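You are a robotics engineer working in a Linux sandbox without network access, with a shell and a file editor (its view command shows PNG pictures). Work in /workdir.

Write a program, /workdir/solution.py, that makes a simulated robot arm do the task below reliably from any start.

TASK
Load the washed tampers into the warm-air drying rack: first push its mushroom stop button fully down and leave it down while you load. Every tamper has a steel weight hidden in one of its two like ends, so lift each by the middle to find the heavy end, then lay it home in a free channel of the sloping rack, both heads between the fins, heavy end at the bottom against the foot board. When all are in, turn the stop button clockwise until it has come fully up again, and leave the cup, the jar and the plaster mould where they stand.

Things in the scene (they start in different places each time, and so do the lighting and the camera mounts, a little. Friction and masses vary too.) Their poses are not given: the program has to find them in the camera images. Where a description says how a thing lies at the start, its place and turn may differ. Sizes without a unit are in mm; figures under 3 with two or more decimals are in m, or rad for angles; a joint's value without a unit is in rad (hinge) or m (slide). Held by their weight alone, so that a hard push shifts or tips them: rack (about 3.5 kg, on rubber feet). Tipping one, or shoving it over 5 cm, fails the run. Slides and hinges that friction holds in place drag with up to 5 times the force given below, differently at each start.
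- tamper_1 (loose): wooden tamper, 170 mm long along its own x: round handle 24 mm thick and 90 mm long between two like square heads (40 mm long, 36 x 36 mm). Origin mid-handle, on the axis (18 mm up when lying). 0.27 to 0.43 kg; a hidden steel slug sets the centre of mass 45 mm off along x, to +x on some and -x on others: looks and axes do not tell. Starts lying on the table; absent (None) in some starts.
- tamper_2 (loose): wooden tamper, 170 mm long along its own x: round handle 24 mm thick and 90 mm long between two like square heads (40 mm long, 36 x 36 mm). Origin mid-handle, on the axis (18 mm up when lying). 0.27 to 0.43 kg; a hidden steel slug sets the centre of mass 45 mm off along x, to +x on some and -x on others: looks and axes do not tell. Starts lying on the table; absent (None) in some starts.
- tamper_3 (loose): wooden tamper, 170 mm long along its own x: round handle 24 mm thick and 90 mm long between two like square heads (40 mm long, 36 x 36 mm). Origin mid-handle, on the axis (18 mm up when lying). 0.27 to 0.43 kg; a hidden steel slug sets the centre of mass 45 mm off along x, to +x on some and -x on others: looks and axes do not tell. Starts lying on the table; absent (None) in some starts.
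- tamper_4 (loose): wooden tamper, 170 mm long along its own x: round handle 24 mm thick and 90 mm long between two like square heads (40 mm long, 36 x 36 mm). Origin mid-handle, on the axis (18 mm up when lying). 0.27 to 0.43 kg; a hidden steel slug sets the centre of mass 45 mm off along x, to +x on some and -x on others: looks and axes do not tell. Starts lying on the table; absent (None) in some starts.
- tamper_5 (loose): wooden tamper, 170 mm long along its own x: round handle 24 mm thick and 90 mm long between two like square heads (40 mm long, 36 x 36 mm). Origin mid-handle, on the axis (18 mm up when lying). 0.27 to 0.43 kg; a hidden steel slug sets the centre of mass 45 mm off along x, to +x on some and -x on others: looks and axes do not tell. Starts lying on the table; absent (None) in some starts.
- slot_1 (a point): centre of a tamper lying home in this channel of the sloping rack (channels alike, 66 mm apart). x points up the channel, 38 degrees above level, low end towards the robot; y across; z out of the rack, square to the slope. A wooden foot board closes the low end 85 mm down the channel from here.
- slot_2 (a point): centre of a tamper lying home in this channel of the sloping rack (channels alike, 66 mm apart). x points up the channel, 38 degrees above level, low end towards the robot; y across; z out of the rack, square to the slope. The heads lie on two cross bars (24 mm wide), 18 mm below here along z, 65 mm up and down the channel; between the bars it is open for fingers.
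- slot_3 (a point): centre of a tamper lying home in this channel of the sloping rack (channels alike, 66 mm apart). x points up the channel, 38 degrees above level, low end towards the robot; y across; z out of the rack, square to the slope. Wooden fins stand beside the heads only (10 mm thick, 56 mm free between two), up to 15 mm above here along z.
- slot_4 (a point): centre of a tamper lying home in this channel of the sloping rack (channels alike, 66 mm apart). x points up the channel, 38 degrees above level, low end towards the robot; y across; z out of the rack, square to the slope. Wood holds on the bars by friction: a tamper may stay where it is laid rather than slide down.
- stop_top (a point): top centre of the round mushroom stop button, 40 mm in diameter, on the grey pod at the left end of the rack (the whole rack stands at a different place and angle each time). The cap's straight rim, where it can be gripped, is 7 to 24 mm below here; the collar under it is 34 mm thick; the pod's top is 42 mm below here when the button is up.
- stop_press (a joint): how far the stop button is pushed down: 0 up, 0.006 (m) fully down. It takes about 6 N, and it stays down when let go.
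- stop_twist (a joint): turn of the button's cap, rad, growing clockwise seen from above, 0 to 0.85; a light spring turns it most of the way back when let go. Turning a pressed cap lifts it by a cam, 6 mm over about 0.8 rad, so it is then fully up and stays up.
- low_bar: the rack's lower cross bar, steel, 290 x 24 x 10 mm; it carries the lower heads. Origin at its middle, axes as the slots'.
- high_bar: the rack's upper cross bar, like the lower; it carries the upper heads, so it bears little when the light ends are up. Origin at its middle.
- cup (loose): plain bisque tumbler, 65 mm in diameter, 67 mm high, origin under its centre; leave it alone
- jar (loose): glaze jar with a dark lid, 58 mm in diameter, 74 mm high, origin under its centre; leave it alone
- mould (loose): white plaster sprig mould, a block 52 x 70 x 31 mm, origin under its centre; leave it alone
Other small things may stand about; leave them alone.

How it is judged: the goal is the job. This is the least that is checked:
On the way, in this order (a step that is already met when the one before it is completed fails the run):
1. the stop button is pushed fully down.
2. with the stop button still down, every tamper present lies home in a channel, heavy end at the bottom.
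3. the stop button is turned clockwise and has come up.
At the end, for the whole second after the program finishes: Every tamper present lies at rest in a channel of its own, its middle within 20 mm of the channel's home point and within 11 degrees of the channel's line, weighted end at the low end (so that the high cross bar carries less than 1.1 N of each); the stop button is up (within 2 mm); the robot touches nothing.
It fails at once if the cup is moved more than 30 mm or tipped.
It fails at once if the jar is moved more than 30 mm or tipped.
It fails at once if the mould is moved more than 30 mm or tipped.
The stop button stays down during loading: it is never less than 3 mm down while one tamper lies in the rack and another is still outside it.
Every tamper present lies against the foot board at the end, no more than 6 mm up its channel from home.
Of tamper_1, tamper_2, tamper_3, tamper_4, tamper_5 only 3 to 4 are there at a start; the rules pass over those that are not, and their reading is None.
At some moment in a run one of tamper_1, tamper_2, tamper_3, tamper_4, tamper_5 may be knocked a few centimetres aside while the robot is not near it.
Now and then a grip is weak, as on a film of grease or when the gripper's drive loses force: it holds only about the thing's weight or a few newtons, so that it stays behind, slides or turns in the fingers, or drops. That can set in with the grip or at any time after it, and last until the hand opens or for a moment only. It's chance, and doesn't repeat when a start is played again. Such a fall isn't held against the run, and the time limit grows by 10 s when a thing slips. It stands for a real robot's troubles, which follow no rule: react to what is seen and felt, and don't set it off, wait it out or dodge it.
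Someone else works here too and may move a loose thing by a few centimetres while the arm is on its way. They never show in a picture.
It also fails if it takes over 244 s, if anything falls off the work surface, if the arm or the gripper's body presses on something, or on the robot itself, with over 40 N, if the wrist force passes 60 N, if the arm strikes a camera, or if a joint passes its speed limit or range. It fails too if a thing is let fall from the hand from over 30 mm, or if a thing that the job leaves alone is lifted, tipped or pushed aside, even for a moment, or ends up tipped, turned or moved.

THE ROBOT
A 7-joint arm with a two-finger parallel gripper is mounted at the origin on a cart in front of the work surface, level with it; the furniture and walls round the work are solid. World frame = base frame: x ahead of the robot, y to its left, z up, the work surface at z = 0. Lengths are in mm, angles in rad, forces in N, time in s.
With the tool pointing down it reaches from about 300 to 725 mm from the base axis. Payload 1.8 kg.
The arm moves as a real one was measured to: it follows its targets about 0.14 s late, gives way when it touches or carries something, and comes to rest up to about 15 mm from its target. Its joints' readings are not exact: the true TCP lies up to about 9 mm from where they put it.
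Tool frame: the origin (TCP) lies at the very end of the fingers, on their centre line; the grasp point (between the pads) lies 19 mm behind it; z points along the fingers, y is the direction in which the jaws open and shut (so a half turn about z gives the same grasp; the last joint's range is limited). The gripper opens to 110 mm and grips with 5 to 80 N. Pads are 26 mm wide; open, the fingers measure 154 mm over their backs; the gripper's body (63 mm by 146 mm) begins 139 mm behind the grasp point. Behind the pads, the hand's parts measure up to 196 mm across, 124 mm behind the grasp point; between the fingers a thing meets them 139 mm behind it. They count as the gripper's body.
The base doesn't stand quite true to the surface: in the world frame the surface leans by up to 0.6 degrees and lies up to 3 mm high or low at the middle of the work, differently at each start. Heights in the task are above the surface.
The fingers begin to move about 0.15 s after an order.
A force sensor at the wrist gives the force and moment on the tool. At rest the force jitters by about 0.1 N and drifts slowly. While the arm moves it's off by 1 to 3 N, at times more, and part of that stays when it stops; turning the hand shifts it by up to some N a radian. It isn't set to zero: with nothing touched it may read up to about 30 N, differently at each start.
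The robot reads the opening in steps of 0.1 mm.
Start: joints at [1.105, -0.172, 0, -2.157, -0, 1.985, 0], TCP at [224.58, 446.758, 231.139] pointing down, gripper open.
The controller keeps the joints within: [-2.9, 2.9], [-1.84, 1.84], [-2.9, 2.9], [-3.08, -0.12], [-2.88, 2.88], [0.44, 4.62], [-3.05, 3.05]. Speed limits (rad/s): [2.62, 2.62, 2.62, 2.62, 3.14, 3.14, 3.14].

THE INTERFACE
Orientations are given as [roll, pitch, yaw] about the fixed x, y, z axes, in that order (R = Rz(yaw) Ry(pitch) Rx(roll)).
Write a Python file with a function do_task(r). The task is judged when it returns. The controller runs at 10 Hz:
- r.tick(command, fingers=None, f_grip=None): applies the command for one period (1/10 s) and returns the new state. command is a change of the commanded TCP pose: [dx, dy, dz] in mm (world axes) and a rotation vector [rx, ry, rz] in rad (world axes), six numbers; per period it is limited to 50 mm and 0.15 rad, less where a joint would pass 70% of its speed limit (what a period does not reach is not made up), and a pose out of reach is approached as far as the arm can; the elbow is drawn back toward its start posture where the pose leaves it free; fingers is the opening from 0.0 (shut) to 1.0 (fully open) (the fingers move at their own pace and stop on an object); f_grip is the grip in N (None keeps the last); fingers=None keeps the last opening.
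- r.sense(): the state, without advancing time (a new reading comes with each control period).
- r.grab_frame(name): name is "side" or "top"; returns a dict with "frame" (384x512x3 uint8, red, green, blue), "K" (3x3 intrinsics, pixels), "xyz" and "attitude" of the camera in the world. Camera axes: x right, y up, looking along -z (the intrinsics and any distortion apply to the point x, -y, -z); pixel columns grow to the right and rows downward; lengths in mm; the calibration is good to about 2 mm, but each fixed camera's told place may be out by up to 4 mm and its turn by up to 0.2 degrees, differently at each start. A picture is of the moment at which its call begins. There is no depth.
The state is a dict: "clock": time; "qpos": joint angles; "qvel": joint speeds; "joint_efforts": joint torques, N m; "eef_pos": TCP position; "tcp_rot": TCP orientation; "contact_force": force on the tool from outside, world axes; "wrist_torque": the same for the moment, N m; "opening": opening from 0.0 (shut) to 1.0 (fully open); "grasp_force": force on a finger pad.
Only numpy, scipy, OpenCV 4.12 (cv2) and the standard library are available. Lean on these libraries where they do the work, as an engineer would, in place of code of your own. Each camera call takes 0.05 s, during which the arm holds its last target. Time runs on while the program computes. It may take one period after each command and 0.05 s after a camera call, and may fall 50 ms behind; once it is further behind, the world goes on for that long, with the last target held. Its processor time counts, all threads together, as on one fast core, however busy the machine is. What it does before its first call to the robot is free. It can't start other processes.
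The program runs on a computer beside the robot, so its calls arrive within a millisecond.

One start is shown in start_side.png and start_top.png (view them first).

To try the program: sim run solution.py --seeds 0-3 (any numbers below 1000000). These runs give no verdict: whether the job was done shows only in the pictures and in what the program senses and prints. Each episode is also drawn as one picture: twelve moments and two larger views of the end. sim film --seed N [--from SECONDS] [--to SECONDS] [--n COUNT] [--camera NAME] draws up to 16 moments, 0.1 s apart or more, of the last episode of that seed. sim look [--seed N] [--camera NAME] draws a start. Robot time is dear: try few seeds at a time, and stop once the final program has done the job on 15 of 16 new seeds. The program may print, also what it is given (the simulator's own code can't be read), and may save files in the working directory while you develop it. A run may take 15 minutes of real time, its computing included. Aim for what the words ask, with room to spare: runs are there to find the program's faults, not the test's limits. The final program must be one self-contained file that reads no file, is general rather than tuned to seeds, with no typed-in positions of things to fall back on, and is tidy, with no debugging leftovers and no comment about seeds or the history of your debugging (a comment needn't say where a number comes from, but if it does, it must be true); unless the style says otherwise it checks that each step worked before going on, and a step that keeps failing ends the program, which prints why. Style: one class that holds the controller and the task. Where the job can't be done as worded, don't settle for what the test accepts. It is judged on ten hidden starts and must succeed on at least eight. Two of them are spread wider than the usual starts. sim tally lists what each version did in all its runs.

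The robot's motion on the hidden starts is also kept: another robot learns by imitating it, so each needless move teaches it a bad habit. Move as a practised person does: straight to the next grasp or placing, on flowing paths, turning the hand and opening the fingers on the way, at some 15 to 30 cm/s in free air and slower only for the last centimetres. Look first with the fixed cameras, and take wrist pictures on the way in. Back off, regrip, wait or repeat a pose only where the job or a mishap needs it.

View /workdir/start_side.png

View /workdir/start_top.png

```bash
cd /workdir; ls -la; sim --help; sim run --help; nproc; python3 -c "import cv2,scipy,numpy,sys;print(cv2.__version__,scipy.__version__,numpy.__version__,sys.version)"
```

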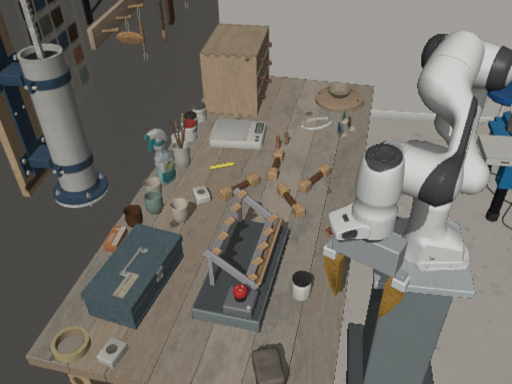

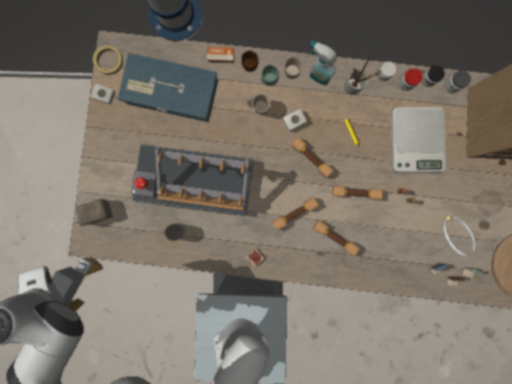

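```text
total 480
drwxr-xr-x  3 agent agent   4096 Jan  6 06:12 .
drwxr-xr-x 23 root  root    4096 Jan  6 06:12 ..
drwxr-xr-x  2 agent agent   4096 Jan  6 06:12 pics
-rw-r--r--  1 agent agent 256467 Jan  1  1970 start_side.png
-rw-r--r--  1 agent agent 217726 Jan  1  1970 start_top.png
usage: sim [-h] {run,look,film,tally} ...

positional arguments:
  {run,look,film,tally}

options:
  -h, --help            show this help message and exit
usage: sim run [-h] [--seeds SEEDS] [--film] program

positional arguments:
  program

options:
  -h, --help     show this help message and exit
  --seeds SEEDS
  --film
4
4.12.0 1.16.1 2.3.5 3.13.15 (main, Aug  5 2026, 12:25:43) [GCC 15.3.0]
```

```bash
cd /workdir; ls pics; sim look --help; sim film --help; sim tally; python3 -c "
import cv2
a=cv2.imread('start_top.png');b=cv2.imread('start_side.png');print(a.shape)
cv2.imwrite('/tmp/a.png',cv2.resize(a[90:290,110:410],None,fx=5,fy=5,interpolation=cv2.INTER_CUBIC))
cv2.imwrite('/tmp/b.png',cv2.resize(b[130:340,160:370],None,fx=6,fy=6,interpolation=cv2.INTER_CUBIC))"
```

View /tmp/a.png

View /tmp/b.png

```text
usage: sim look [-h] [--seed SEED] [--camera CAMERA]

options:
  -h, --help       show this help message and exit
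  --seed SEED
  --camera CAMERA
usage: sim film [-h] [--seed SEED] [--from START] [--to STOP] [--n N]
                [--camera CAMERA]

options:
  -h, --help       show this help message and exit
  --seed SEED
  --from START
  --to STOP
  --n N
  --camera CAMERA
no runs yet
(384, 512, 3)
```

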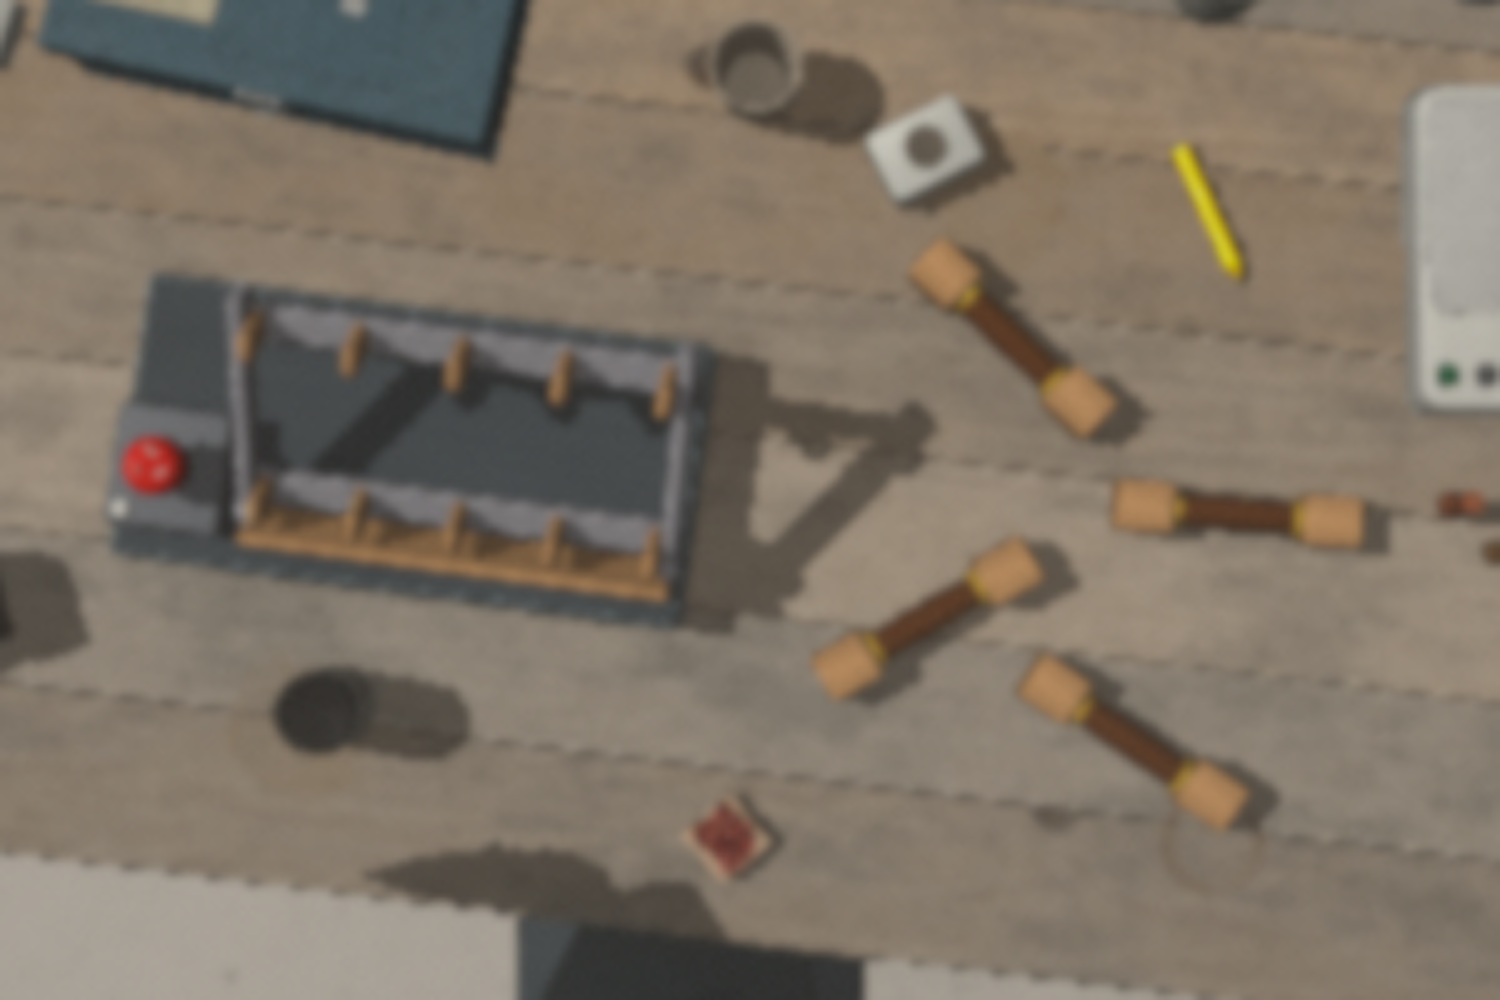

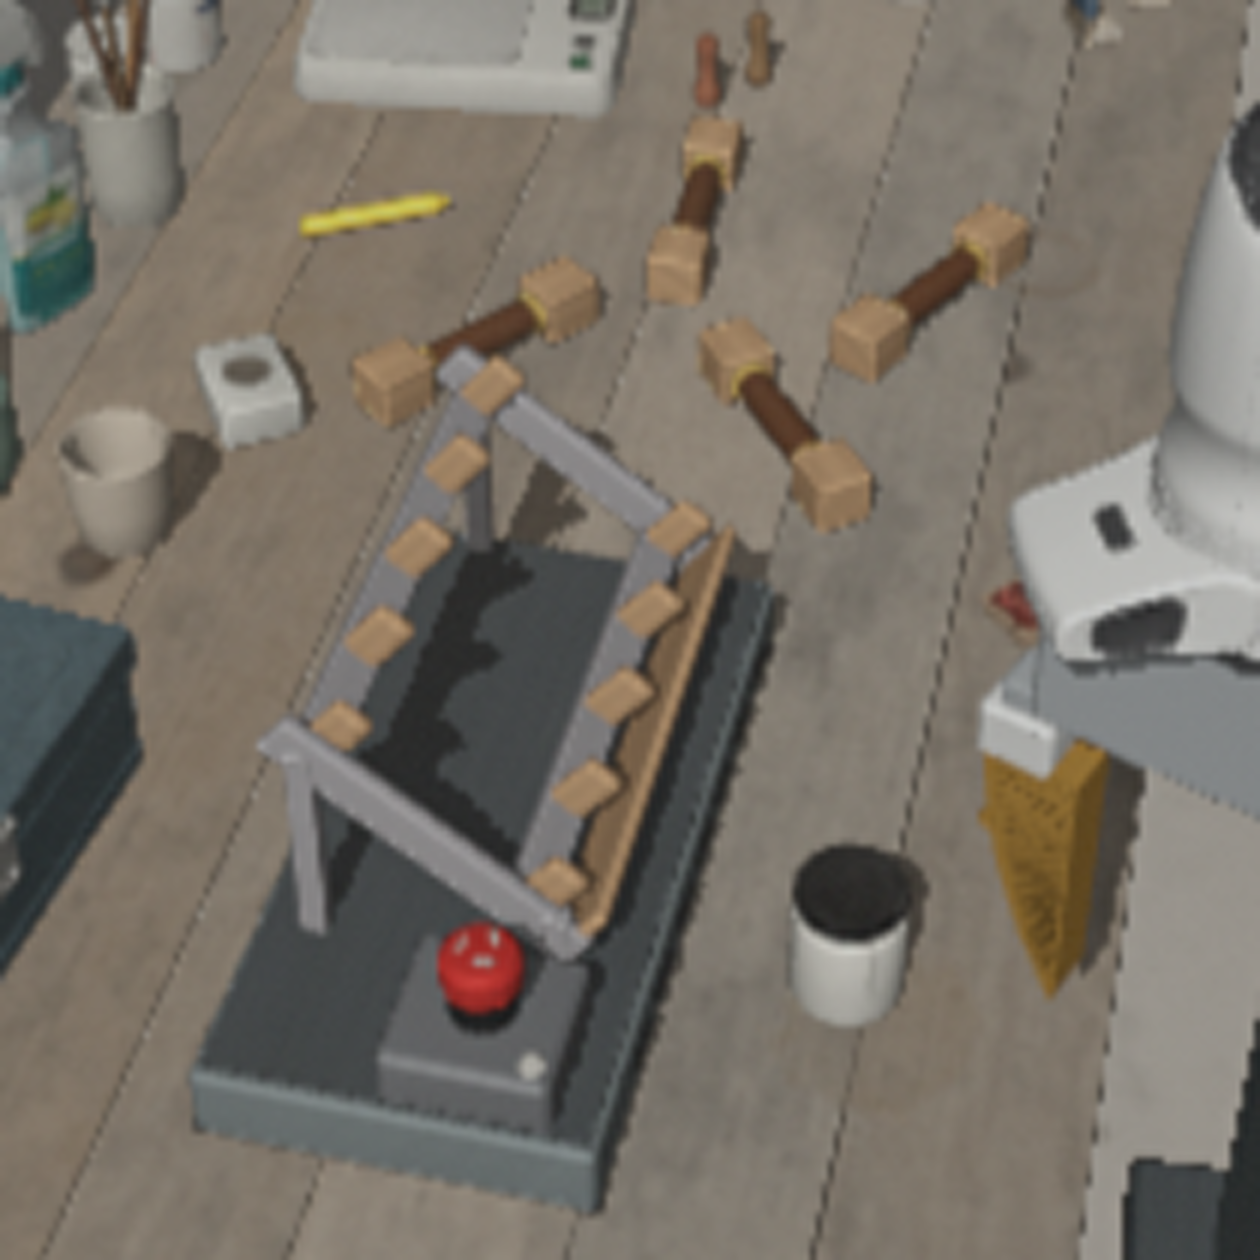

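```bash
cd /workdir; mkdir -p data dev; cat > dev/grab.py <<'E'
import pickle, time, os, glob
import numpy as np
def do_task(r):
    s=r.sense()
    out={'s':s}
    for n in ('top','side'):
        out[n]=[r.grab_frame(n) for _ in range(3)]
    import hashlib
    k=len(glob.glob('/workdir/data/g_*.pkl'))
    h=hashlib.md5(np.asarray(out['top'][0]['xyz']).tobytes()).hexdigest()[:6]
    pickle.dump(out,open('data/g_%s.pkl'%h,'wb'))
    print(h,s)
    for n in ('top','side'):
        print({k:v for k,v in out[n][0].items() if k!='frame'})
E
time sim run dev/grab.py --seeds 0-3; ls data pics
```

```text
seed 0: ran (1.6 s)
  peaks (forces smoothed over 0.04 s; joint_speed as a share of its limit): {'wrist_N': 0.03, 'joint_speed': 0.0}
  printed:
    b7b58b {'clock': 0.0, 'qpos': array([ 1.10499542e+00, -1.70769368e-01, -8.19885514e-04, -2.15613931e+00,
           -2.47818097e-07,  1.98518095e+00,  8.50812001e-06]), 'qvel': array([-0.00381729, -0.00142301, -0.00289838, -0.00027294,  0.00177372,
            0.00568456,  0.00082739]), 'joint_efforts': array([ 1.92208862e-02, -2.72931081e+01, -8.70108120e-02,  2.50606396e+01,
            7.21633122e-01,  2.61552575e+00, -3.37323715e-02]), 'eef_pos': array([225.02300727, 446.76532047, 230.9431929 ]), 'tcp_rot': array([-3.14145355e+00,  1.89050932e-04,  1.10417908e+00]), 'contact_force': array([ 2.40748389,  4.57538373, -7.66046312]), 'wrist_torque': array([ 0.10743599, -0.13897191, -0.05060106]), 'grasp_force': 0.0, 'opening': 1.0004343891402716}
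    {'K': array([[406.10580612,   0.        , 256.67596823],
           [  0.        , 406.10580612, 184.709756  ],
           [  0.        ,   0.        ,   1.        ]]), 'xyz': array([ 480.94525107,  -50.35437897, 1430.00422484]), 'attitude': array([ 0.05601549,  0.00389934, -1.56668562])}
    {'K': array([[498.57878436,   0.        , 260.42544556],
           [  0.        , 498.57878436, 195.2385981 ],
           [  0.        ,   0.        ,   1.        ]]), 'xyz': array([ 300.97229113, 1223.33204641, 1153.76413383]), 'attitude': array([ 0.90506514,  0.01242025, -2.97259424])}
seed 1: ran (1.6 s)
  peaks (forces smoothed over 0.04 s; joint_speed as a share of its limit): {'wrist_N': 0.04, 'joint_speed': 0.0}
  printed:
    2a7c6b {'clock': 0.0, 'qpos': array([ 1.10500093e+00, -1.70763118e-01, -8.19938817e-04, -2.15614326e+00,
            1.18054754e-06,  1.98519889e+00, -2.16532651e-06]), 'qvel': array([-0.00317166, -0.00031745,  0.00400185,  0.00348709,  0.00206995,
            0.00340345,  0.00155497]), 'joint_efforts': array([ -0.10748284, -27.02037512,  -0.23479026,  25.12517107,
             0.72082765,   2.64514103,  -0.03405622]), 'eef_pos': array([225.0219723 , 446.77023517, 230.93977943]), 'tcp_rot': array([-3.14145224e+00,  1.81305932e-04,  1.10419463e+00]), 'contact_force': array([ 0.66703927, -4.39877974, -1.9763505 ]), 'wrist_torque': array([-0.0446966 ,  0.01332683, -0.05669885]), 'grasp_force': 0.0, 'opening': 1.0004343891402716}
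    {'K': array([[406.10580612,   0.        , 256.67596823],
           [  0.        , 406.10580612, 184.709756  ],
           [  0.        ,   0.        ,   1.        ]]), 'xyz': array([ 494.74287847,  -53.06057949, 1424.6752329 ]), 'attitude': array([ 0.02327107, -0.00797499, -1.59011986])}
    {'K': array([[498.57878436,   0.        , 260.42544556],
           [  0.        , 498.57878436, 195.2385981 ],
           [  0.        ,   0.        ,   1.        ]]), 'xyz': array([ 327.97002692, 1235.5733613 , 1167.83954697]), 'attitude': array([ 8.97659273e-01, -1.59519029e-03, -2.98518627e+00])}
seed 2: ran (1.6 s)
  peaks (forces smoothed over 0.04 s; joint_speed as a share of its limit): {'wrist_N': 0.03, 'joint_speed': 0.0}
  printed:
    0ce175 {'clock': 0.0, 'qpos': array([ 1.10500805e+00, -1.70764429e-01, -8.27106959e-04, -2.15613992e+00,
           -4.46674569e-06,  1.98519833e+00,  1.38962541e-06]), 'qvel': array([ 0.00233877,  0.00088814,  0.00231875, -0.00285903,  0.00165559,
            0.00105207,  0.00060443]), 'joint_efforts': array([  0.05073426, -27.35421156,  -0.05417109,  25.04653054,
             0.72402255,   2.60934404,  -0.03837319]), 'eef_pos': array([225.02388168, 446.77080116, 230.94196278]), 'tcp_rot': array([-3.14145619e+00,  1.77222051e-04,  1.10419340e+00]), 'contact_force': array([-0.18046446, -1.64584344, -6.58383124]), 'wrist_torque': array([ 0.06763751,  0.08714032, -0.02459368]), 'grasp_force': 0.0, 'opening': 1.0004343891402716}
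    {'K': array([[406.10580612,   0.        , 256.67596823],
           [  0.        , 406.10580612, 184.709756  ],
           [  0.        ,   0.        ,   1.        ]]), 'xyz': array([ 464.91344385,  -70.47360049, 1450.20972752]), 'attitude': array([ 0.05430446,  0.01089586, -1.59990589])}
    {'K': array([[498.57878436,   0.        , 260.42544556],
           [  0.        , 498.57878436, 195.2385981 ],
           [  0.        ,   0.        ,   1.        ]]), 'xyz': array([ 320.77424582, 1220.56206187, 1169.50113534]), 'attitude': array([ 0.88902047,  0.02213525, -2.97331406])}
seed 3: ran (1.6 s)
  peaks (forces smoothed over 0.04 s; joint_speed as a share of its limit): {'wrist_N': 0.04, 'joint_speed': 0.0}
  printed:
    ab0ada {'clock': 0.0, 'qpos': array([ 1.10500273e+00, -1.70765614e-01, -8.62749590e-04, -2.15614103e+00,
            8.62790332e-06,  1.98519114e+00,  2.89246093e-06]), 'qvel': array([ 4.27067804e-04,  1.78247846e-03, -8.22640766e-04, -2.07459370e-03,
           -1.82707128e-04, -1.99308561e-03,  1.45779109e-05]), 'joint_efforts': array([  0.30572056, -27.353823  ,   0.24090891,  25.04136698,
             0.73953471,   2.61155816,  -0.03356305]), 'eef_pos': array([225.03679608, 446.76109775, 230.94139815]), 'tcp_rot': array([-3.14143814e+00,  1.84338534e-04,  1.10414619e+00]), 'contact_force': array([2.17083522, 0.01998729, 0.2588173 ]), 'wrist_torque': array([ 0.00020702, -0.03162195, -0.01706883]), 'grasp_force': 0.0, 'opening': 1.0004343891402716}
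    {'K': array([[406.10580612,   0.        , 256.67596823],
           [  0.        , 406.10580612, 184.709756  ],
           [  0.        ,   0.        ,   1.        ]]), 'xyz': array([ 468.60593446,  -65.11923885, 1443.26253756]), 'attitude': array([ 0.04919688,  0.00709661, -1.58334007])}
    {'K': array([[498.57878436,   0.        , 260.42544556],
           [  0.        , 498.57878436, 195.2385981 ],
           [  0.        ,   0.        ,   1.        ]]), 'xyz': array([ 288.943463  , 1221.96719591, 1156.77986296]), 'attitude': array([ 0.89169316, -0.01162025, -2.93282306])}
4 run
data:
g_0ce175.pkl
g_2a7c6b.pkl
g_ab0ada.pkl
g_b7b58b.pkl

pics:

real	0m8.213s
user	0m0.022s
sys	0m0.008s
```

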